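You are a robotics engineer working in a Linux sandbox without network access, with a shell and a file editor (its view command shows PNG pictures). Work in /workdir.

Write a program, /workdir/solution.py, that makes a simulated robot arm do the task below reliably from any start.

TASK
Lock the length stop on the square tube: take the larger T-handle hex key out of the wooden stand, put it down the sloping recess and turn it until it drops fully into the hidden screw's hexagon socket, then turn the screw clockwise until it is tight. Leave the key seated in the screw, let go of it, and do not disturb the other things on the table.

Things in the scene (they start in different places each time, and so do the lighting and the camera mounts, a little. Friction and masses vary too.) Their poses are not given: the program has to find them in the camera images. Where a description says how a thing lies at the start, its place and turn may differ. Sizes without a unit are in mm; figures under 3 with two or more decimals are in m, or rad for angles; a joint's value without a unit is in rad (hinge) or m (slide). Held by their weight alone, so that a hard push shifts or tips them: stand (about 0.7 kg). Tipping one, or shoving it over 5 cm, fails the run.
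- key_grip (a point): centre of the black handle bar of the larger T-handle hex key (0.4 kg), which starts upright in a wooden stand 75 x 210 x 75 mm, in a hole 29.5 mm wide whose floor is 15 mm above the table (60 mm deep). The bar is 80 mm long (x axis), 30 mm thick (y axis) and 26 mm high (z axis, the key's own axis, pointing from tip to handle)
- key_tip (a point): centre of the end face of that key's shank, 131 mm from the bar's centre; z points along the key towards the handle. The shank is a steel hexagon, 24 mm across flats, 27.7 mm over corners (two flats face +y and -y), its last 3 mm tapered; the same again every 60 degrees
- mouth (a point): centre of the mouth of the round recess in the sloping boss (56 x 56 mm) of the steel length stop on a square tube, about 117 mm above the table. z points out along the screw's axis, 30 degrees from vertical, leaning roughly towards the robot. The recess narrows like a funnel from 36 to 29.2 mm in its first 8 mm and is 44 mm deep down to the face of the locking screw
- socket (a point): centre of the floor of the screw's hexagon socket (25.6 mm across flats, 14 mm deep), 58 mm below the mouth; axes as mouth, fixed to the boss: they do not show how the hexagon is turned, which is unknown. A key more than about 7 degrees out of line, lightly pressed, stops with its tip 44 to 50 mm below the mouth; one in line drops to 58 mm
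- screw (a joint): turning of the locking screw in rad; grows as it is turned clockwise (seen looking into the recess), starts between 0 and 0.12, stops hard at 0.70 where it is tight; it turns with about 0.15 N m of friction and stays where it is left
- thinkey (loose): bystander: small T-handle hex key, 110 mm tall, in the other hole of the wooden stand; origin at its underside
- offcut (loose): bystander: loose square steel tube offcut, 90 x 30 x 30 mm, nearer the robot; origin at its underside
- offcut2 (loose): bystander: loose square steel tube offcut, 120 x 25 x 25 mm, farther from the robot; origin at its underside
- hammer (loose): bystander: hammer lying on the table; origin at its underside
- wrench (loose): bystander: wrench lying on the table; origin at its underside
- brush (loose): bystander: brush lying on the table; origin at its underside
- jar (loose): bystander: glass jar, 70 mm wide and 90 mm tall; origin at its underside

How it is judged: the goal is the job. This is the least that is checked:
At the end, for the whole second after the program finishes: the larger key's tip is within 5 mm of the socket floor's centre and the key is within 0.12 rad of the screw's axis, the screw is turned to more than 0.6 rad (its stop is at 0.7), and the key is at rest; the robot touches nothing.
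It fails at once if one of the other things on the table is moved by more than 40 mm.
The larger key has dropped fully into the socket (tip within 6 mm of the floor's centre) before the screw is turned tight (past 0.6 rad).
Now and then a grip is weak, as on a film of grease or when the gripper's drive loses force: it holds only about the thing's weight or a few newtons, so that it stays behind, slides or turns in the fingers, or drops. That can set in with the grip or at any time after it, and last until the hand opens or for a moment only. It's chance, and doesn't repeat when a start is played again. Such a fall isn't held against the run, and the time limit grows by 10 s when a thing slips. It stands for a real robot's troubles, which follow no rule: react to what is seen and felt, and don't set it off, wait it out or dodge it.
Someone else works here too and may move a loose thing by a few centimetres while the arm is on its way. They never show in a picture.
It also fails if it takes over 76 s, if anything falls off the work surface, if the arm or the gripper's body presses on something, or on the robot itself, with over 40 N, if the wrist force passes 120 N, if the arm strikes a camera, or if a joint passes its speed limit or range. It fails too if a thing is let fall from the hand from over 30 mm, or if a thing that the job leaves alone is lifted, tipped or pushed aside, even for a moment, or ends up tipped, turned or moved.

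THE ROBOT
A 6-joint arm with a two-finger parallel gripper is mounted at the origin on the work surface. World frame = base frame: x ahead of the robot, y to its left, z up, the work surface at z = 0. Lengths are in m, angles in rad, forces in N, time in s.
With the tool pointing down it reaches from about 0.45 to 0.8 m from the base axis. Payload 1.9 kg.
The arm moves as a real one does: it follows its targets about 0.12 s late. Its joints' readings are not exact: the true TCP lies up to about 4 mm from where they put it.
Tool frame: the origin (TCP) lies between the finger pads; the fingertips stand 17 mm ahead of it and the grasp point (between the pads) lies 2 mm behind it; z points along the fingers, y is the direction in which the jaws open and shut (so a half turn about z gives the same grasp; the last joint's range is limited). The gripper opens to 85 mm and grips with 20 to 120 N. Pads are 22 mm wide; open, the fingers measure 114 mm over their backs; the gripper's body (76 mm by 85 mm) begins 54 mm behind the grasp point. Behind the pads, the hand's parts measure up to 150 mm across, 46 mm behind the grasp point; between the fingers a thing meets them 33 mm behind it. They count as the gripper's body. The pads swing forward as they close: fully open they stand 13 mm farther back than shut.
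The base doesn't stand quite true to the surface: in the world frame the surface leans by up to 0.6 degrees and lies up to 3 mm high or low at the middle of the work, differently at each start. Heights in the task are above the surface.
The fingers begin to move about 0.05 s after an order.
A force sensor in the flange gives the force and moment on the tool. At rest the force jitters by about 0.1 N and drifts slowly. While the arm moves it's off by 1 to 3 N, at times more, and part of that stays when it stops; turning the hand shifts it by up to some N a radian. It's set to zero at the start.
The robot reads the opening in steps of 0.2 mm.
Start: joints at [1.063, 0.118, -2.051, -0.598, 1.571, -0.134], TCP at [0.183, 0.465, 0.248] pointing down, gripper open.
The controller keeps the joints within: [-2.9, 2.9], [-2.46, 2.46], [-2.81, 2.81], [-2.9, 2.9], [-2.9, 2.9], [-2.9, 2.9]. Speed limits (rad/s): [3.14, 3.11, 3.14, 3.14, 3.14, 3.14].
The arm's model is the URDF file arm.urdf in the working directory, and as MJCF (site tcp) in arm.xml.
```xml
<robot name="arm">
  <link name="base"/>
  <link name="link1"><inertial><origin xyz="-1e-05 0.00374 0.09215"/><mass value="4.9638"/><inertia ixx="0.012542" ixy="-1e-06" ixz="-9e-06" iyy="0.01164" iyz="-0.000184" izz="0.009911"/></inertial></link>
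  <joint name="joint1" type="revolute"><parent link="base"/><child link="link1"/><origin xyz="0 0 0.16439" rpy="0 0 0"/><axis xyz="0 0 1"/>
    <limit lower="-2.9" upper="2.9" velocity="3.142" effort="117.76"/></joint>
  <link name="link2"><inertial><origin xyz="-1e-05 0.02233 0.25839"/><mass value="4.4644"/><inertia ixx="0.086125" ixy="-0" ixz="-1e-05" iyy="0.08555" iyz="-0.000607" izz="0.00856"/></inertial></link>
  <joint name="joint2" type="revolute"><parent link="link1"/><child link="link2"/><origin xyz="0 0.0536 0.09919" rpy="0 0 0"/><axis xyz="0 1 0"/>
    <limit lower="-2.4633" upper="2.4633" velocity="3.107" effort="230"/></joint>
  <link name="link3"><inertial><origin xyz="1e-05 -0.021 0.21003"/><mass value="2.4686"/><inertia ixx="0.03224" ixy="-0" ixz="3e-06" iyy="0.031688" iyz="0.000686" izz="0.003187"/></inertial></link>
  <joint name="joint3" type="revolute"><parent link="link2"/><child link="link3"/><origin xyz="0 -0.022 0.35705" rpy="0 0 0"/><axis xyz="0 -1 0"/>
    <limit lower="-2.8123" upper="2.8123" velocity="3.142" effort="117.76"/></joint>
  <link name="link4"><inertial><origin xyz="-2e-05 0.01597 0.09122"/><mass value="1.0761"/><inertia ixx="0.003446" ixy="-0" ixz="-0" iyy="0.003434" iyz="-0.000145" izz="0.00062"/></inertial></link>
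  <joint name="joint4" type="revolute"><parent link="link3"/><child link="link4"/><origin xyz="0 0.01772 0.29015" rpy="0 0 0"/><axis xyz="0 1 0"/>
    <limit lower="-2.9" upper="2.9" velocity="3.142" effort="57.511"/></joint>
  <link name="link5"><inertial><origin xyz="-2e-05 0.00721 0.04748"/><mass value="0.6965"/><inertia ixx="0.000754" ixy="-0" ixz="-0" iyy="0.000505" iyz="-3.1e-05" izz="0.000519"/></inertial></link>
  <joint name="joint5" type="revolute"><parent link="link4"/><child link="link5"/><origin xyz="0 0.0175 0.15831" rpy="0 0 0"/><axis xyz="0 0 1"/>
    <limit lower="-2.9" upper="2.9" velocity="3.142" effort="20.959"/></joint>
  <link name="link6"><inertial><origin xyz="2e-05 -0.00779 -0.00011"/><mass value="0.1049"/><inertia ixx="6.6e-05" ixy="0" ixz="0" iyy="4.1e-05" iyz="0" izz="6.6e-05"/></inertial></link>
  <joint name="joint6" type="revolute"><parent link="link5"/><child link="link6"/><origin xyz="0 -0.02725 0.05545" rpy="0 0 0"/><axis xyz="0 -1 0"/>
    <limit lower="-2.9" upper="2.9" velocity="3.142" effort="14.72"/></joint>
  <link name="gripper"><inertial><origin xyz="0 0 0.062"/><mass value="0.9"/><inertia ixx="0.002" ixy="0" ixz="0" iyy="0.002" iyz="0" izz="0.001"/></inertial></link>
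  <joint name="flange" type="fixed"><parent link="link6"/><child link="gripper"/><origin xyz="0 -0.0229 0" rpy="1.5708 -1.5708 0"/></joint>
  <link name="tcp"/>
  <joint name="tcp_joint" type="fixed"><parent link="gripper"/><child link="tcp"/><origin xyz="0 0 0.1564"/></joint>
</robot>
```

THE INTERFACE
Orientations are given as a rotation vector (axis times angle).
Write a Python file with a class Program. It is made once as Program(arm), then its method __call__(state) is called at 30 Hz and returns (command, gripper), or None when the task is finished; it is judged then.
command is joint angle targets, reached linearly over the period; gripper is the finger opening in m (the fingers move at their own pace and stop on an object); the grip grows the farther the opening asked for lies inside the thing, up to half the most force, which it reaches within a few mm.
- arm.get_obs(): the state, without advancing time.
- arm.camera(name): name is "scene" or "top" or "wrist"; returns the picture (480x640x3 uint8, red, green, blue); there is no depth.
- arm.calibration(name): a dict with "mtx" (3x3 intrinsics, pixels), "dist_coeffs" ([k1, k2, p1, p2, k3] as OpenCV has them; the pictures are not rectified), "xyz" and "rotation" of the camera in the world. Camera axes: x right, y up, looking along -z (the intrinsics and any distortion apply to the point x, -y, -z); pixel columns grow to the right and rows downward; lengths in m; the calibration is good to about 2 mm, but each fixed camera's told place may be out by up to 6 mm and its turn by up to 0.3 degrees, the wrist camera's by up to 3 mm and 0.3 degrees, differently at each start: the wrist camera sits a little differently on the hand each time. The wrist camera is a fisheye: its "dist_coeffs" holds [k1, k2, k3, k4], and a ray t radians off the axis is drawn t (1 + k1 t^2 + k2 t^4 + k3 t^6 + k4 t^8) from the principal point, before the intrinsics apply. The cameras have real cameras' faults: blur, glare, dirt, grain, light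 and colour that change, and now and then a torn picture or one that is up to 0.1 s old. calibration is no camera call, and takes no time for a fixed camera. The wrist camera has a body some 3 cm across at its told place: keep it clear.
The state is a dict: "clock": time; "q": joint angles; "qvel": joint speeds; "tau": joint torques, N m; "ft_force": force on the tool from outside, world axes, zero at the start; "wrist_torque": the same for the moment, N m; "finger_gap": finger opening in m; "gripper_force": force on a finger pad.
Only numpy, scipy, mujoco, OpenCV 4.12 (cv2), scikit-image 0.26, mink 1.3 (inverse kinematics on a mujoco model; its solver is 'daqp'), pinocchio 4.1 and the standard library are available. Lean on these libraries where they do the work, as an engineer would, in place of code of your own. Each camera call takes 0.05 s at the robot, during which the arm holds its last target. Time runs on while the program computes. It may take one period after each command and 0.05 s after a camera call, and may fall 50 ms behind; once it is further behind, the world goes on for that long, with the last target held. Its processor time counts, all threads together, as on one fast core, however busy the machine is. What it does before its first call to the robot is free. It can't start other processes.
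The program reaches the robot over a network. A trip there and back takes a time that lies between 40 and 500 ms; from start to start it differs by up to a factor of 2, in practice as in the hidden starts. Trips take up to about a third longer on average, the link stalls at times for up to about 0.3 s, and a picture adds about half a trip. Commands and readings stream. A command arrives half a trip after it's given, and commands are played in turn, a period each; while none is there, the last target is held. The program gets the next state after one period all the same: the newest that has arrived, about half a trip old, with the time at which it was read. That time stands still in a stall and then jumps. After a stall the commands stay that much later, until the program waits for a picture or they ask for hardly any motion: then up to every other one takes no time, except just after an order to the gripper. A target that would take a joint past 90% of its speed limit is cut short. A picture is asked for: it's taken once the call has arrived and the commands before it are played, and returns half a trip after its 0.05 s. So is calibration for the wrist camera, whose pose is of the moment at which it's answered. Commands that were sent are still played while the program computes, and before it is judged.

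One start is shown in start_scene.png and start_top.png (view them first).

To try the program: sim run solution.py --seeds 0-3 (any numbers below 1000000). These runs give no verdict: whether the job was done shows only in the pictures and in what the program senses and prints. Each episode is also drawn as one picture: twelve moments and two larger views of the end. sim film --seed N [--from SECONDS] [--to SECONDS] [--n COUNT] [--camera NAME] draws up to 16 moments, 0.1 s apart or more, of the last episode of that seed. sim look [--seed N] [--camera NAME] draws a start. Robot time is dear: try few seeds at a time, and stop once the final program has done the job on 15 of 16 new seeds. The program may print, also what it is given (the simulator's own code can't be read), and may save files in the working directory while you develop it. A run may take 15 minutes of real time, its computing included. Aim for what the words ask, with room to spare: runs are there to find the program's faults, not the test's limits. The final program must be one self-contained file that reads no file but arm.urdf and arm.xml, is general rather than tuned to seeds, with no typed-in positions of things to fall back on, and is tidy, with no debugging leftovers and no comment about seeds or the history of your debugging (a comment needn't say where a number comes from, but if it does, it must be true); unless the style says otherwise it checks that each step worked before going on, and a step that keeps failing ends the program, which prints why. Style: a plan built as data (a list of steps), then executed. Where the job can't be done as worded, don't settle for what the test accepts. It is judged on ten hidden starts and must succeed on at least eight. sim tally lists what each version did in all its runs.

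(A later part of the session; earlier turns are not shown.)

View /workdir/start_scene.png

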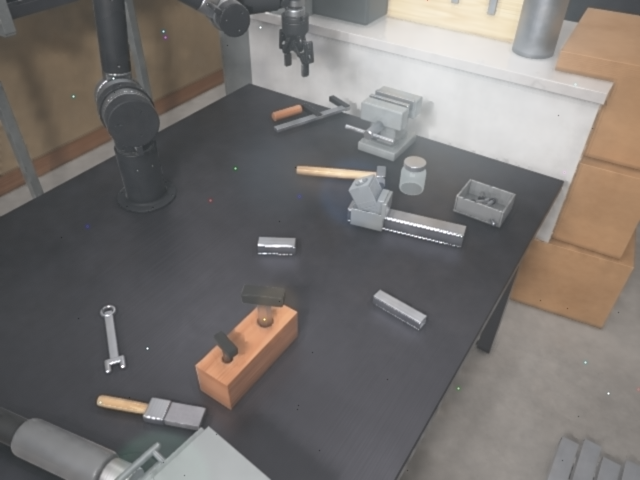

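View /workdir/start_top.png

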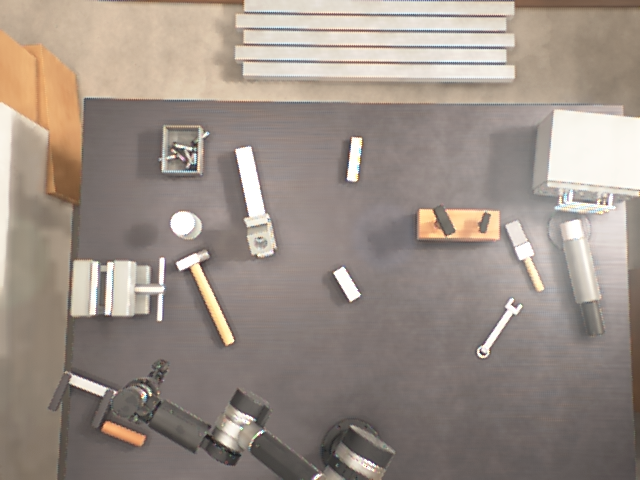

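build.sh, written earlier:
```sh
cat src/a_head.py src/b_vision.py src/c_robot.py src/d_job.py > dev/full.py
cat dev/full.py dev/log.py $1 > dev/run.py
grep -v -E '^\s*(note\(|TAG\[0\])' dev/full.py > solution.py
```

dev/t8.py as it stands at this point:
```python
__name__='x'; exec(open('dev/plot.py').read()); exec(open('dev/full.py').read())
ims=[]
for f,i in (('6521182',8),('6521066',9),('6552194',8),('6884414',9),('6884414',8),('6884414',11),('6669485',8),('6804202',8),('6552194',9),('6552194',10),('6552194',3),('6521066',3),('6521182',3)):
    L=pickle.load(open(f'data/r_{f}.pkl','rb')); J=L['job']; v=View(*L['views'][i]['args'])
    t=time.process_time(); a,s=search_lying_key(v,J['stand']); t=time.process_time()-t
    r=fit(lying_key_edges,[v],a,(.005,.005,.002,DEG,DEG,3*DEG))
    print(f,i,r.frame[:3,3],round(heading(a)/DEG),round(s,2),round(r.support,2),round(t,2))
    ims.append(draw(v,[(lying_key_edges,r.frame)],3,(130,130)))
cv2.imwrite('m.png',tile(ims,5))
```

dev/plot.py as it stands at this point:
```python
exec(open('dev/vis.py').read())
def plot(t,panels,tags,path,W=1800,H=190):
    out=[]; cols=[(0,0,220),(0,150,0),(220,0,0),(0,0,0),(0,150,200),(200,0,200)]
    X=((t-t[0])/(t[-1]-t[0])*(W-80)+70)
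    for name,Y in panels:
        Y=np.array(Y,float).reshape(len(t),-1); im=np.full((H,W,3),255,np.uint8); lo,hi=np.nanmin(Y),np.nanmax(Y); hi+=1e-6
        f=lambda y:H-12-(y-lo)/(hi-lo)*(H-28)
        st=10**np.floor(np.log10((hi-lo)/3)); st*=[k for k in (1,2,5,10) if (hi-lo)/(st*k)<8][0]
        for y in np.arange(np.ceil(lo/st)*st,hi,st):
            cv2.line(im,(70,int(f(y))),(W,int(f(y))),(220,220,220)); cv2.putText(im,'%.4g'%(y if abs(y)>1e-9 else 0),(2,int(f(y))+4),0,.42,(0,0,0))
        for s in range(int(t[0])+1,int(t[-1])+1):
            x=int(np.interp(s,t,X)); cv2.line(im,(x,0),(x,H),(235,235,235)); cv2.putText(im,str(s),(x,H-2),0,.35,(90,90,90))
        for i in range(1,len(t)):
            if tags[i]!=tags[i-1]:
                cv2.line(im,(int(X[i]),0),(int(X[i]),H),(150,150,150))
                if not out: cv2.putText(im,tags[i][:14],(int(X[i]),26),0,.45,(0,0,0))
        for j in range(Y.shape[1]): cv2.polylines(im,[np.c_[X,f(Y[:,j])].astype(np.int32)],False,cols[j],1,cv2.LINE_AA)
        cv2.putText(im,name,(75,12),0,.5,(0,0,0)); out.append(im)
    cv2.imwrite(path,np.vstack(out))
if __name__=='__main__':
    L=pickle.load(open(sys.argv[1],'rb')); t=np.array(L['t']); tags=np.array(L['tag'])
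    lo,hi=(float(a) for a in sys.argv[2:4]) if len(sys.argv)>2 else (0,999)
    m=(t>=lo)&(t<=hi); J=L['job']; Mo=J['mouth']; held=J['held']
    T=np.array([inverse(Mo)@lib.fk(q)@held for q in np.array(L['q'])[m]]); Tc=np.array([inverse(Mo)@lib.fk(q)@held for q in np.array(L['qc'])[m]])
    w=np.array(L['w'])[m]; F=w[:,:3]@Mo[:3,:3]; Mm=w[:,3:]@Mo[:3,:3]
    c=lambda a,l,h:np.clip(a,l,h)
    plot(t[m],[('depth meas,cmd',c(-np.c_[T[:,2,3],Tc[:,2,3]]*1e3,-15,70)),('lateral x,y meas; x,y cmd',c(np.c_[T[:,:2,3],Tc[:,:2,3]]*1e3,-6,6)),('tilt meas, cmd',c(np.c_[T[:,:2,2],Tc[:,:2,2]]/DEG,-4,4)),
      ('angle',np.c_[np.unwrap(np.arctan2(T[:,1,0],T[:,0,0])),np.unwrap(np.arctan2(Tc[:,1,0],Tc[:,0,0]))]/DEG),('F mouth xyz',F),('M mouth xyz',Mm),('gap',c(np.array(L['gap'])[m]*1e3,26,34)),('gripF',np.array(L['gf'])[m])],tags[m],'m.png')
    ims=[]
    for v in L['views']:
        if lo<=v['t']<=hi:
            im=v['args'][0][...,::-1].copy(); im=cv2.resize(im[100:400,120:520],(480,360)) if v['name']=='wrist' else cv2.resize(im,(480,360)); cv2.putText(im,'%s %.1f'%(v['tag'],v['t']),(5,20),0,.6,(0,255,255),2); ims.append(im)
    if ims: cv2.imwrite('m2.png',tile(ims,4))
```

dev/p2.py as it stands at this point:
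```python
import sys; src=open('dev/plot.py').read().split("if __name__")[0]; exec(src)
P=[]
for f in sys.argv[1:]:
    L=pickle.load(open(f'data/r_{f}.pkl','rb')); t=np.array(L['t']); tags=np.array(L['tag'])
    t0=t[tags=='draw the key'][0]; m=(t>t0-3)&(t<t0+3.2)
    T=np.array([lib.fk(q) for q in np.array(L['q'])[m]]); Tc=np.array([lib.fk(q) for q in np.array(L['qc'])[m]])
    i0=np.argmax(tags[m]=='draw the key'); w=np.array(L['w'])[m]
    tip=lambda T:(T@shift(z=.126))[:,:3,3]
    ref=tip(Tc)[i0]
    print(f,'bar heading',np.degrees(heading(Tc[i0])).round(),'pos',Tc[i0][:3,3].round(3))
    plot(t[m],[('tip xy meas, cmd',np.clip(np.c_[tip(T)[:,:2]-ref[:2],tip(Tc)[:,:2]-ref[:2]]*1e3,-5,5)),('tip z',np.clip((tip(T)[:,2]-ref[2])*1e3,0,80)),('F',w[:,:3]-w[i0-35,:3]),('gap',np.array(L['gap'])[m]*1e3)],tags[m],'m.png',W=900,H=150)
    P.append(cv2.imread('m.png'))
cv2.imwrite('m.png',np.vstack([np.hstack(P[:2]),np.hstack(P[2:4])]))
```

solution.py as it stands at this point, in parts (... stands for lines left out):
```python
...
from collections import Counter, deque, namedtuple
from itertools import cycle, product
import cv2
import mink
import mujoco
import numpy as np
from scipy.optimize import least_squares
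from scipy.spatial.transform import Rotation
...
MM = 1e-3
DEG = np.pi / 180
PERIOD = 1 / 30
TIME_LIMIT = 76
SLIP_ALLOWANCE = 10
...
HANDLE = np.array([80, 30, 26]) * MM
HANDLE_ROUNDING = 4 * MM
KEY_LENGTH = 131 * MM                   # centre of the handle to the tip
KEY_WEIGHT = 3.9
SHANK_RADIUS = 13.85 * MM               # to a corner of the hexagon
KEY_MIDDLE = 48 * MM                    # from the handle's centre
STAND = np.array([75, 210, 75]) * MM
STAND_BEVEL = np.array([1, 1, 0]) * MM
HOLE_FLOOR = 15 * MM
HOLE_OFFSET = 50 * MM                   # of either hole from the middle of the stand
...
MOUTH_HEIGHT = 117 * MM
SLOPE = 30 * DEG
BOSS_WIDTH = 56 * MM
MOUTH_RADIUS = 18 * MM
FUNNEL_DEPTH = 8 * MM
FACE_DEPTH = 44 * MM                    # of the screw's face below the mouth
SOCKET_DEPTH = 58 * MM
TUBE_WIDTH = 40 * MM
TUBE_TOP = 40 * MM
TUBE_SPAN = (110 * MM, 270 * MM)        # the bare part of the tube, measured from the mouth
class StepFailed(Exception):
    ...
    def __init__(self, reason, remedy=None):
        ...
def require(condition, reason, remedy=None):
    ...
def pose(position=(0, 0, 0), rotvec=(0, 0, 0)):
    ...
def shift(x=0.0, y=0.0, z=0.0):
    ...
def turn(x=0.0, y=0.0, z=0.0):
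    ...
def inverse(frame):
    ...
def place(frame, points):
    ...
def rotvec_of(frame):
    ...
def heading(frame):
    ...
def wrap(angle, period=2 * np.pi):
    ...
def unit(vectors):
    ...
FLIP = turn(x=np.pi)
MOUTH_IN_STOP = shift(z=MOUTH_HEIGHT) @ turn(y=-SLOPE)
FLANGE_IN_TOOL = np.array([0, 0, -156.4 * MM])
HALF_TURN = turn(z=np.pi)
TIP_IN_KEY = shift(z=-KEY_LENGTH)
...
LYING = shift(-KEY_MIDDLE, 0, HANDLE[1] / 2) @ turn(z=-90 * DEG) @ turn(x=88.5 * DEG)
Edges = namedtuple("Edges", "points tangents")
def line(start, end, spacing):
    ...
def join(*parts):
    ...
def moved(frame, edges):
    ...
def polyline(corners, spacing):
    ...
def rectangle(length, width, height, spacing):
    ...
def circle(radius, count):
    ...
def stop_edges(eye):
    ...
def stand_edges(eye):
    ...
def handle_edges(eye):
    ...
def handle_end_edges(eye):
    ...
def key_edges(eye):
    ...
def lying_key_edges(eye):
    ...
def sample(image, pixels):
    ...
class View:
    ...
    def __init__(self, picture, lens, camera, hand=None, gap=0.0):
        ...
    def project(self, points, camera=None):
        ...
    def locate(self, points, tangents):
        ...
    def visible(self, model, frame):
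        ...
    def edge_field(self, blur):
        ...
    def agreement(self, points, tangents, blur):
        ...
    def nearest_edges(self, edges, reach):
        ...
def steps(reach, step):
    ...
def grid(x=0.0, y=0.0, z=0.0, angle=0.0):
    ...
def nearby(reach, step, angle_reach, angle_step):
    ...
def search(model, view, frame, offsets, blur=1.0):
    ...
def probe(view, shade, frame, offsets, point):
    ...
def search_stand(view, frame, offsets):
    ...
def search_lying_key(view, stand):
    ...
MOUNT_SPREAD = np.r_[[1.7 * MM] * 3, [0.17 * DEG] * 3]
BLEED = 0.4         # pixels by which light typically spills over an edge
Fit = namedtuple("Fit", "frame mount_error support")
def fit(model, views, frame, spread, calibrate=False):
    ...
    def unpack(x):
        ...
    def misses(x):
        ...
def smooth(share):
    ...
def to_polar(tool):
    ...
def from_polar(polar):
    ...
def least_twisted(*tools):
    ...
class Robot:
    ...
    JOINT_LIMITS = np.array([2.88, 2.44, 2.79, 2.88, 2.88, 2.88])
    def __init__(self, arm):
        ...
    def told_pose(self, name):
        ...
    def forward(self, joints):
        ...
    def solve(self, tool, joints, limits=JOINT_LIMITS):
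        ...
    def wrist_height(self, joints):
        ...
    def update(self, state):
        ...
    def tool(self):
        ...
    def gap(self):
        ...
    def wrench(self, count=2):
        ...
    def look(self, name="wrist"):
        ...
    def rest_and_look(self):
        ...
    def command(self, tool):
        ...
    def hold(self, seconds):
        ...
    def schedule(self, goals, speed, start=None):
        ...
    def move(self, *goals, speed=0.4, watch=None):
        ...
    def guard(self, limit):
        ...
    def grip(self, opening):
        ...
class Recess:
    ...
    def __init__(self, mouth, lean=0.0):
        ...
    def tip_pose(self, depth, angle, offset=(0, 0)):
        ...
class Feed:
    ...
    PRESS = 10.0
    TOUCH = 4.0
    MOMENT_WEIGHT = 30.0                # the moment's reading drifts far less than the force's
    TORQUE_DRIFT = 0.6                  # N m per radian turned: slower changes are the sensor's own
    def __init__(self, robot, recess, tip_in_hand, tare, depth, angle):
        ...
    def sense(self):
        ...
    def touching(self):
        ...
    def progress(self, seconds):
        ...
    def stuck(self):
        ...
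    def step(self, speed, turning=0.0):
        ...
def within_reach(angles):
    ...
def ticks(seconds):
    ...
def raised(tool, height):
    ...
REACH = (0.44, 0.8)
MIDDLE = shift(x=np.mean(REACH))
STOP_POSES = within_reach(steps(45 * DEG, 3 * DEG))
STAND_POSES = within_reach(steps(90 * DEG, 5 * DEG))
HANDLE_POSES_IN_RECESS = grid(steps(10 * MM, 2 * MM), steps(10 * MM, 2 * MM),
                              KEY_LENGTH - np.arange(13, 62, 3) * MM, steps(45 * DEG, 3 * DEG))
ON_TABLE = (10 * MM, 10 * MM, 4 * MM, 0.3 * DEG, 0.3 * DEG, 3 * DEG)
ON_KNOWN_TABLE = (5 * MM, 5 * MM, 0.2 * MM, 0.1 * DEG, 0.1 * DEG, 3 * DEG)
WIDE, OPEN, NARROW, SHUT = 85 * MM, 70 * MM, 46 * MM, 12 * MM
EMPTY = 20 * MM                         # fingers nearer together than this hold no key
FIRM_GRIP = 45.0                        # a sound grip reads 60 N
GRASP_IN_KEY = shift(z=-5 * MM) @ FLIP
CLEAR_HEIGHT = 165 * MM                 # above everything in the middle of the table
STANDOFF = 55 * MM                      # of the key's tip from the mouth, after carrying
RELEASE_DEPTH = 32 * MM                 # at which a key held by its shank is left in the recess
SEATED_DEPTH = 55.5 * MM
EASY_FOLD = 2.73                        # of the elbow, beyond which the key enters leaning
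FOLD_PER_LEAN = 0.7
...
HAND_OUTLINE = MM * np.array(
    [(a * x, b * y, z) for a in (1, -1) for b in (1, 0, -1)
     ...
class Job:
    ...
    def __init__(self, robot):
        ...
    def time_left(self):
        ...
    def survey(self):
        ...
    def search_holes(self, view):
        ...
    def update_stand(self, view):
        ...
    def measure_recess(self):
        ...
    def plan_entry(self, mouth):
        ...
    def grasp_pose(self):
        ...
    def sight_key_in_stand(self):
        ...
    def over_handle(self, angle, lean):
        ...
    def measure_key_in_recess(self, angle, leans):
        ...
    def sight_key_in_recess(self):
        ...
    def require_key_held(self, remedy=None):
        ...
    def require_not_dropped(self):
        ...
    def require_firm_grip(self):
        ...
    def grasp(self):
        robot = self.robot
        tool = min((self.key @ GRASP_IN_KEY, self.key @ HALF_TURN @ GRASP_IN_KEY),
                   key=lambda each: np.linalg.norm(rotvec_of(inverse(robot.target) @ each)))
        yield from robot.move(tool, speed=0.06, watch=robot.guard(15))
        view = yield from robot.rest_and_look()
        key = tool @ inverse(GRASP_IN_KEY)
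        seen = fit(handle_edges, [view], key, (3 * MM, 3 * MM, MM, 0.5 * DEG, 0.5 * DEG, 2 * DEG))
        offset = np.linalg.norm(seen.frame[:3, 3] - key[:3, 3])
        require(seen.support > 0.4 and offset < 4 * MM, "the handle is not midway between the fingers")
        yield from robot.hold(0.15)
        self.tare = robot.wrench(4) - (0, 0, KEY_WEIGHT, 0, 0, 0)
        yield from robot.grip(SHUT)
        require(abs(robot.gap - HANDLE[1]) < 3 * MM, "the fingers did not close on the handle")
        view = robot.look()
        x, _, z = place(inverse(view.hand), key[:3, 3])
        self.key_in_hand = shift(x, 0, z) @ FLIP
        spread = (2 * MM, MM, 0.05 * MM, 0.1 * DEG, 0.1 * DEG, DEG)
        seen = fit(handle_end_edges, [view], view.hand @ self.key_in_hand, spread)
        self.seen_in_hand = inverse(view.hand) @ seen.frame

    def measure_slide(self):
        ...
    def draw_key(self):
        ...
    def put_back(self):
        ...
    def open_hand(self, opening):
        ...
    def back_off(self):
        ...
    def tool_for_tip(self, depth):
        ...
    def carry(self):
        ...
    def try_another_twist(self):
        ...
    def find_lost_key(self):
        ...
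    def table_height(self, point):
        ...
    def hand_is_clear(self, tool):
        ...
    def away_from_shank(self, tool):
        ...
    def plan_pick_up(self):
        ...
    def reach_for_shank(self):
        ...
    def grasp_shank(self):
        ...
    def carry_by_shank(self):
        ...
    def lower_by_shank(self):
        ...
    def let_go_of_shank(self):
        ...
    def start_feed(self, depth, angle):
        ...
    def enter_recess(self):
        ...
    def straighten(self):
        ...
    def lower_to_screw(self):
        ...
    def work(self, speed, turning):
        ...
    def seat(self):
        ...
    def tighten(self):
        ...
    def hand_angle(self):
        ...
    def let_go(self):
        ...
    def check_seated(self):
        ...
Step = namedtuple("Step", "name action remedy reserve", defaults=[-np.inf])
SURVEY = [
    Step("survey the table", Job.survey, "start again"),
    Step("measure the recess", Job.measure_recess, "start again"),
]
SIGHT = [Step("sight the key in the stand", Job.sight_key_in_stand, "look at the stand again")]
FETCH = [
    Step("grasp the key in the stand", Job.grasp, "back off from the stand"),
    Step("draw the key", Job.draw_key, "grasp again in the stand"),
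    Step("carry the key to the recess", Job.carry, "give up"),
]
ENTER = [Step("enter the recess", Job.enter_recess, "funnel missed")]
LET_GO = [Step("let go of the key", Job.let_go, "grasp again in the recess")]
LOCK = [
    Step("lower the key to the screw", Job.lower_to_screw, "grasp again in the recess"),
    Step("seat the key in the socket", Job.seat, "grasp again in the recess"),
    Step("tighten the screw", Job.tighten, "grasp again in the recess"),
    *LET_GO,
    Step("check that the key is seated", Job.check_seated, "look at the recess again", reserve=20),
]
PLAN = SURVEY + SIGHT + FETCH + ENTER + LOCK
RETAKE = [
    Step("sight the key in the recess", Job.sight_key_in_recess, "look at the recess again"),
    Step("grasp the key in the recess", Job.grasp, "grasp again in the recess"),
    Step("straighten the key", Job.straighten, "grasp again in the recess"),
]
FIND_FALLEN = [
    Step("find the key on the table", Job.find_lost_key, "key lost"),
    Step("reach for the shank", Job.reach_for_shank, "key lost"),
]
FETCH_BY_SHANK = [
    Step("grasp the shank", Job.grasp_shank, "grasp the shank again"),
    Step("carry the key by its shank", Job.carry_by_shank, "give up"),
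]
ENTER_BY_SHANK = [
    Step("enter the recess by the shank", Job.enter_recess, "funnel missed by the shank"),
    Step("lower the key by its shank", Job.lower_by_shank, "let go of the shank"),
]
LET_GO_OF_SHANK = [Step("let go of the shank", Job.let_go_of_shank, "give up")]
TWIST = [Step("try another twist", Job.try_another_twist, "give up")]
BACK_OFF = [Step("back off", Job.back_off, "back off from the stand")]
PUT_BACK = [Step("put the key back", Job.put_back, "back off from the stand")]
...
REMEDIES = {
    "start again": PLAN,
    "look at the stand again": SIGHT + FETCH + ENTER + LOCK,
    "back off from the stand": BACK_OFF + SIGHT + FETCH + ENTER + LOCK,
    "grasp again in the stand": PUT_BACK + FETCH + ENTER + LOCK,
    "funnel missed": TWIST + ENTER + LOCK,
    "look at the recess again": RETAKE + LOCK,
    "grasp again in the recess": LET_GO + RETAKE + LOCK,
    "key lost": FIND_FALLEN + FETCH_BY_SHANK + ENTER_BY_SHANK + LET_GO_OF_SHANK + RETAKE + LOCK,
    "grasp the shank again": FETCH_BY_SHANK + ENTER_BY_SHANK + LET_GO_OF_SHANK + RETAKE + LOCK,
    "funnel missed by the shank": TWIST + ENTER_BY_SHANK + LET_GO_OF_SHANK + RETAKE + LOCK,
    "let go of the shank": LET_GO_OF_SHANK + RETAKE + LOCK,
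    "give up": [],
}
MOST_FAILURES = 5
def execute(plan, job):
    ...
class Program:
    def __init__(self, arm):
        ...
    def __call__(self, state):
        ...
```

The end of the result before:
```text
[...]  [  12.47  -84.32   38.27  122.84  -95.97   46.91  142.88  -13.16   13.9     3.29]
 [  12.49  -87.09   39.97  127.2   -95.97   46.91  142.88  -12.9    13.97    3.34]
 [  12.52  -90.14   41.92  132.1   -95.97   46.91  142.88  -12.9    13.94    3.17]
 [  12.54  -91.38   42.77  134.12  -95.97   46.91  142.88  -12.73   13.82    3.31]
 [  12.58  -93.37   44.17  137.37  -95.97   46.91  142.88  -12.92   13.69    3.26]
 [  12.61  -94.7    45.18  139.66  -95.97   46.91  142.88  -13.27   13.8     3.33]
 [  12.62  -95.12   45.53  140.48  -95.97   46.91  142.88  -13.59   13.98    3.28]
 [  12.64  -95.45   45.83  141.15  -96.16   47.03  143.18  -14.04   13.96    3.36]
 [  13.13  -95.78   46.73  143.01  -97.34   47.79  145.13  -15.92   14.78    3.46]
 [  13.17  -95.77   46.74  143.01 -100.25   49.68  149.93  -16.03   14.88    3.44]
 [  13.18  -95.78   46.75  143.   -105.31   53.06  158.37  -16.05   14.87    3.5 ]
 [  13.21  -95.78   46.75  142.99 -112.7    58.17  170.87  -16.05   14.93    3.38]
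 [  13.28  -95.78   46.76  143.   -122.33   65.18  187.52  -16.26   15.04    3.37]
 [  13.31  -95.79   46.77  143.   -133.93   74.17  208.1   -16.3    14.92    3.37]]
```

```bash
cd /workdir && python - <<'E'
exec(open('dev/ed.py').read())
sub(D,'''        yield from robot.move(tool, speed=0.06, watch=robot.guard(15))
''','''        # The joints stick when they reverse, which would swing the key; so they reverse while the hand is empty.
        yield from robot.move(tool @ shift(z=4 * MM), tool, speed=0.06, watch=robot.guard(15))
''')
E
sh build.sh; sim run dev/run.py --seeds 33-36 2>&1 | tail -90; sim tally | tail -3
```

```text
      13.6 held -0.11 -4.78 [ 0.49  0.31 -4.78] 0.03 59.43
      15.4 slide 0.72 [0.96 0.96 0.44] 59.42
    16.4 s: could not carry the key to the recess: the key has slipped out of the fingers.
      18.5 stand 0.69 [-3. -0.]
      18.5 lost stand [0.54 0.88] [ 0.82  0.06 -0.  ] 28.5
    19.0 s: could not find the key on the table: the key stands in the stand.
      20.2 stand 0.7 [3. 0.]
      20.2 key 0.72 1.0 [  1.48  50.56 145.83] [684.81 152.33 142.02]
      21.6 stand 0.67 [-0.  0.]
      21.6 key 0.8 0.91 [ -0.32  48.81 145.95] [685.24 150.61 142.14]
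      23.8 between 0.92 [ 0.29  0.68 -0.57]
      25.2 held -0.15 -4.72 [ 0.3   0.29 -4.72] 0.03 59.17
      27.0 slide 0.67 [0.96 0.96 0.32] 59.47
      30.1 slide 0.06 [0.76 0.4  0.32] 59.7
      38.2 contact 47.01 [ 0.07 -1.14]
      45.2 seated 58.0 37.46 [ 1.15 -1.83] None
      48.7 tight 45.08 57.26 0.42
      53.1 in recess 0.82 [-2.96 -0.08 74.58] -92.12
    Done: the screw is tight and the key is seated.
    log data/r_7693099.pkl
seed 34: ran (40.46 s, 0.98 s of it while the program computed)
  peaks (forces smoothed over 0.04 s; joint_speed as a share of its limit): {'wrist_N': 32.0, 'joint_speed': 0.59}
  printed:
      0.0 survey 0.74 0.7 0.55
      5.6 recess 0.86 0.91 [ 1.35 -1.97 -1.34] [467.37 221.12  -3.45] 0.0
      8.3 stand 0.67 [3. 6.]
      8.3 key 0.79 0.99 [ -0.76  50.33 146.17] [ 529.29 -105.02  142.72]
      9.7 stand 0.66 [-0.  3.]
      9.7 key 0.91 0.95 [ -0.26  48.09 146.05] [ 529.31 -104.12  142.6 ]
      11.9 between 0.91 [-0.4  -0.88  0.32]
      13.4 held -0.16 -4.76 [-0.7  -0.67 -4.76] 0.03 59.18
      15.2 slide 0.51 [0.88 0.88 0.28] 59.55
      18.7 slide 2.1 [0.92 0.92 0.36] 59.78
      29.0 contact 55.52 [0.24 0.69]
      29.9 seated 58.16 -0.02 [-0.57  0.69] None
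      33.5 tight 47.54 58.03 0.39
      38.1 in recess 1.0 [-3.92  0.93 72.12] 47.15
    Done: the screw is tight and the key is seated.
    log data/r_7671691.pkl
seed 35: ran (46.53 s, 0.98 s of it while the program computed)
  peaks (forces smoothed over 0.04 s; joint_speed as a share of its limit): {'wrist_N': 23.99, 'joint_speed': 0.48}
  printed:
      0.0 survey 0.84 0.73 0.65
      6.6 recess 0.83 0.86 [ 0.36 -1.78 -1.39] [ 518.38 -189.63   -2.54] 0.0
      9.7 stand 0.4 [-3.  0.]
      9.7 key 0.84 1.0 [ -1.89  52.47 144.67] [500.77 156.63 142.12]
      11.2 stand 0.36 [-0.  0.]
      11.2 key 0.84 0.96 [6.0000e-02 5.1650e+01 1.4456e+02] [501.29 155.93 142.01]
      13.4 between 1.0 [0.65 0.42 0.3 ]
      14.9 held -0.05 -4.81 [ 0.45  0.15 -4.81] 0.03 59.18
      16.7 slide 0.08 [1.   1.   0.52] 59.37
      20.2 slide 2.03 [0.64 0.64 0.2 ] 59.57
      29.5 contact 51.21 [-0.03  0.05]
      36.1 seated 62.17 39.03 [-1.05 -0.15] None
      39.9 tight 49.3 62.15 0.42
      44.1 in recess 0.86 [-3.81  0.59 71.46] -93.44
    Done: the screw is tight and the key is seated.
    log data/r_7679289.pkl
seed 36: ran (50.46 s, 1.1 s of it while the program computed)
  peaks (forces smoothed over 0.04 s; joint_speed as a share of its limit): {'wrist_N': 119.81, 'joint_speed': 0.58}
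  printed:
      0.0 survey 0.76 0.69 0.76
      4.9 recess 0.9 0.88 [-0.25  0.4  -0.12] [610.29 265.99  -1.44] 0.0
      6.9 stand 0.53 [-6.  3.]
      6.9 key 0.89 1.0 [  3.36  51.05 145.07] [ 583.59 -198.59  143.63]
      8.2 stand 0.54 [0. 3.]
      8.2 key 0.85 0.97 [  3.14  48.56 145.38] [ 583.45 -198.05  143.94]
      10.2 between 0.89 [ 0.42 -1.02  0.08]
      11.3 held -0.14 -4.78 [ 0.32 -0.14 -4.78] 0.03 59.31
    12.4 s: could not draw the key: the grip is weak.
    14.7 s: could not grasp the key in the stand: the hand met something.
      16.4 stand 0.6 [ 9. 18.]
      16.4 key 0.72 1.0 [ -0.51  47.17 143.7 ] [ 581.48 -182.08  142.26]
      17.7 stand 0.42 [-6.  0.]
      17.7 key 0.87 0.91 [  2.74  47.9  144.22] [ 582.04 -181.62  142.78]
      19.7 between 0.86 [-0.43 -0.66  0.1 ]
      20.8 held -0.07 -4.79 [-0.23 -0.08 -4.79] 0.03 59.29
      22.4 slide 0.54 [1.   1.   0.72] 59.56
      26.0 slide 1.14 [0.92 0.92 0.4 ] 59.68
      34.3 contact 50.66 [-0. -0.]
      40.5 seated 61.66 34.36 [-0.69 -0.  ] None
      44.4 tight 46.65 61.61 0.4
      48.4 in recess 0.94 [-3.81  0.54 71.83] 82.44
    Done: the screw is tight and the key is seated.
    log data/r_7707524.pkl
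seed 33 drawn, picture: /workdir/pics/film_51_33.png
seed 34 drawn, picture: /workdir/pics/film_51_34.png
seed 35 drawn, picture: /workdir/pics/film_51_35.png
seed 36 drawn, picture: /workdir/pics/film_51_36.png
4 run
version 13, dev/run.py: 8 runs, on seeds 23-24,27-32; peak wrist force 33 N, highest fall 0 mm, largest shift of a thing to be left alone 3 mm
version 14, dev/run.py: 4 runs, on seeds 33-36; peak wrist force 120 N, highest fall 12 mm, largest shift of a thing to be left alone 31 mm
The program as it stands hasn't run.
```

```bash
cd /workdir && cat > dev/p4.py <<'E'
import sys; src=open('dev/plot.py').read().split("if __name__")[0]; exec(src)
L=pickle.load(open(f'data/r_{sys.argv[1]}.pkl','rb')); t=np.array(L['t']); tags=np.array(L['tag'])
m=(t>float(sys.argv[2]))&(t<float(sys.argv[3]))
T=np.array([lib.fk(q) for q in np.array(L['q'])[m]]); Tc=np.array([lib.fk(q) for q in np.array(L['qc'])[m]])
w=np.array(L['w'])[m]; tip=lambda T:(T@shift(z=.126))[:,:3,3]; ref=tip(Tc)[np.argmax(tags[m]=='draw the key')]
plot(t[m],[('tip xy meas, cmd',np.clip(np.c_[tip(T)[:,:2]-ref[:2],tip(Tc)[:,:2]-ref[:2]]*1e3,-5,5)),('z meas, cmd',np.clip((np.c_[tip(T)[:,2],tip(Tc)[:,2]]-ref[2])*1e3,-10,100)),('F',np.clip(w[:,:3],-10,15)),('F',w[:,:3]),('gap, op',np.c_[np.array(L['gap'])[m],np.array(L['op'])[m]]*1e3),('gf',np.array(L['gf'])[m])],tags[m],'m.png',H=180)
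E
python dev/p4.py 7707524 8.5 16.5; cp m.png m3.png;  python dev/p4.py 7693099 11 18; sim film --seed 36 --from 11.4 --to 15.2 --n 16 --camera wrist
```

View /workdir/m3.png

View /workdir/m.png

View /workdir/pics/part_9_36.png

```text
picture: /workdir/pics/part_9_36.png
```

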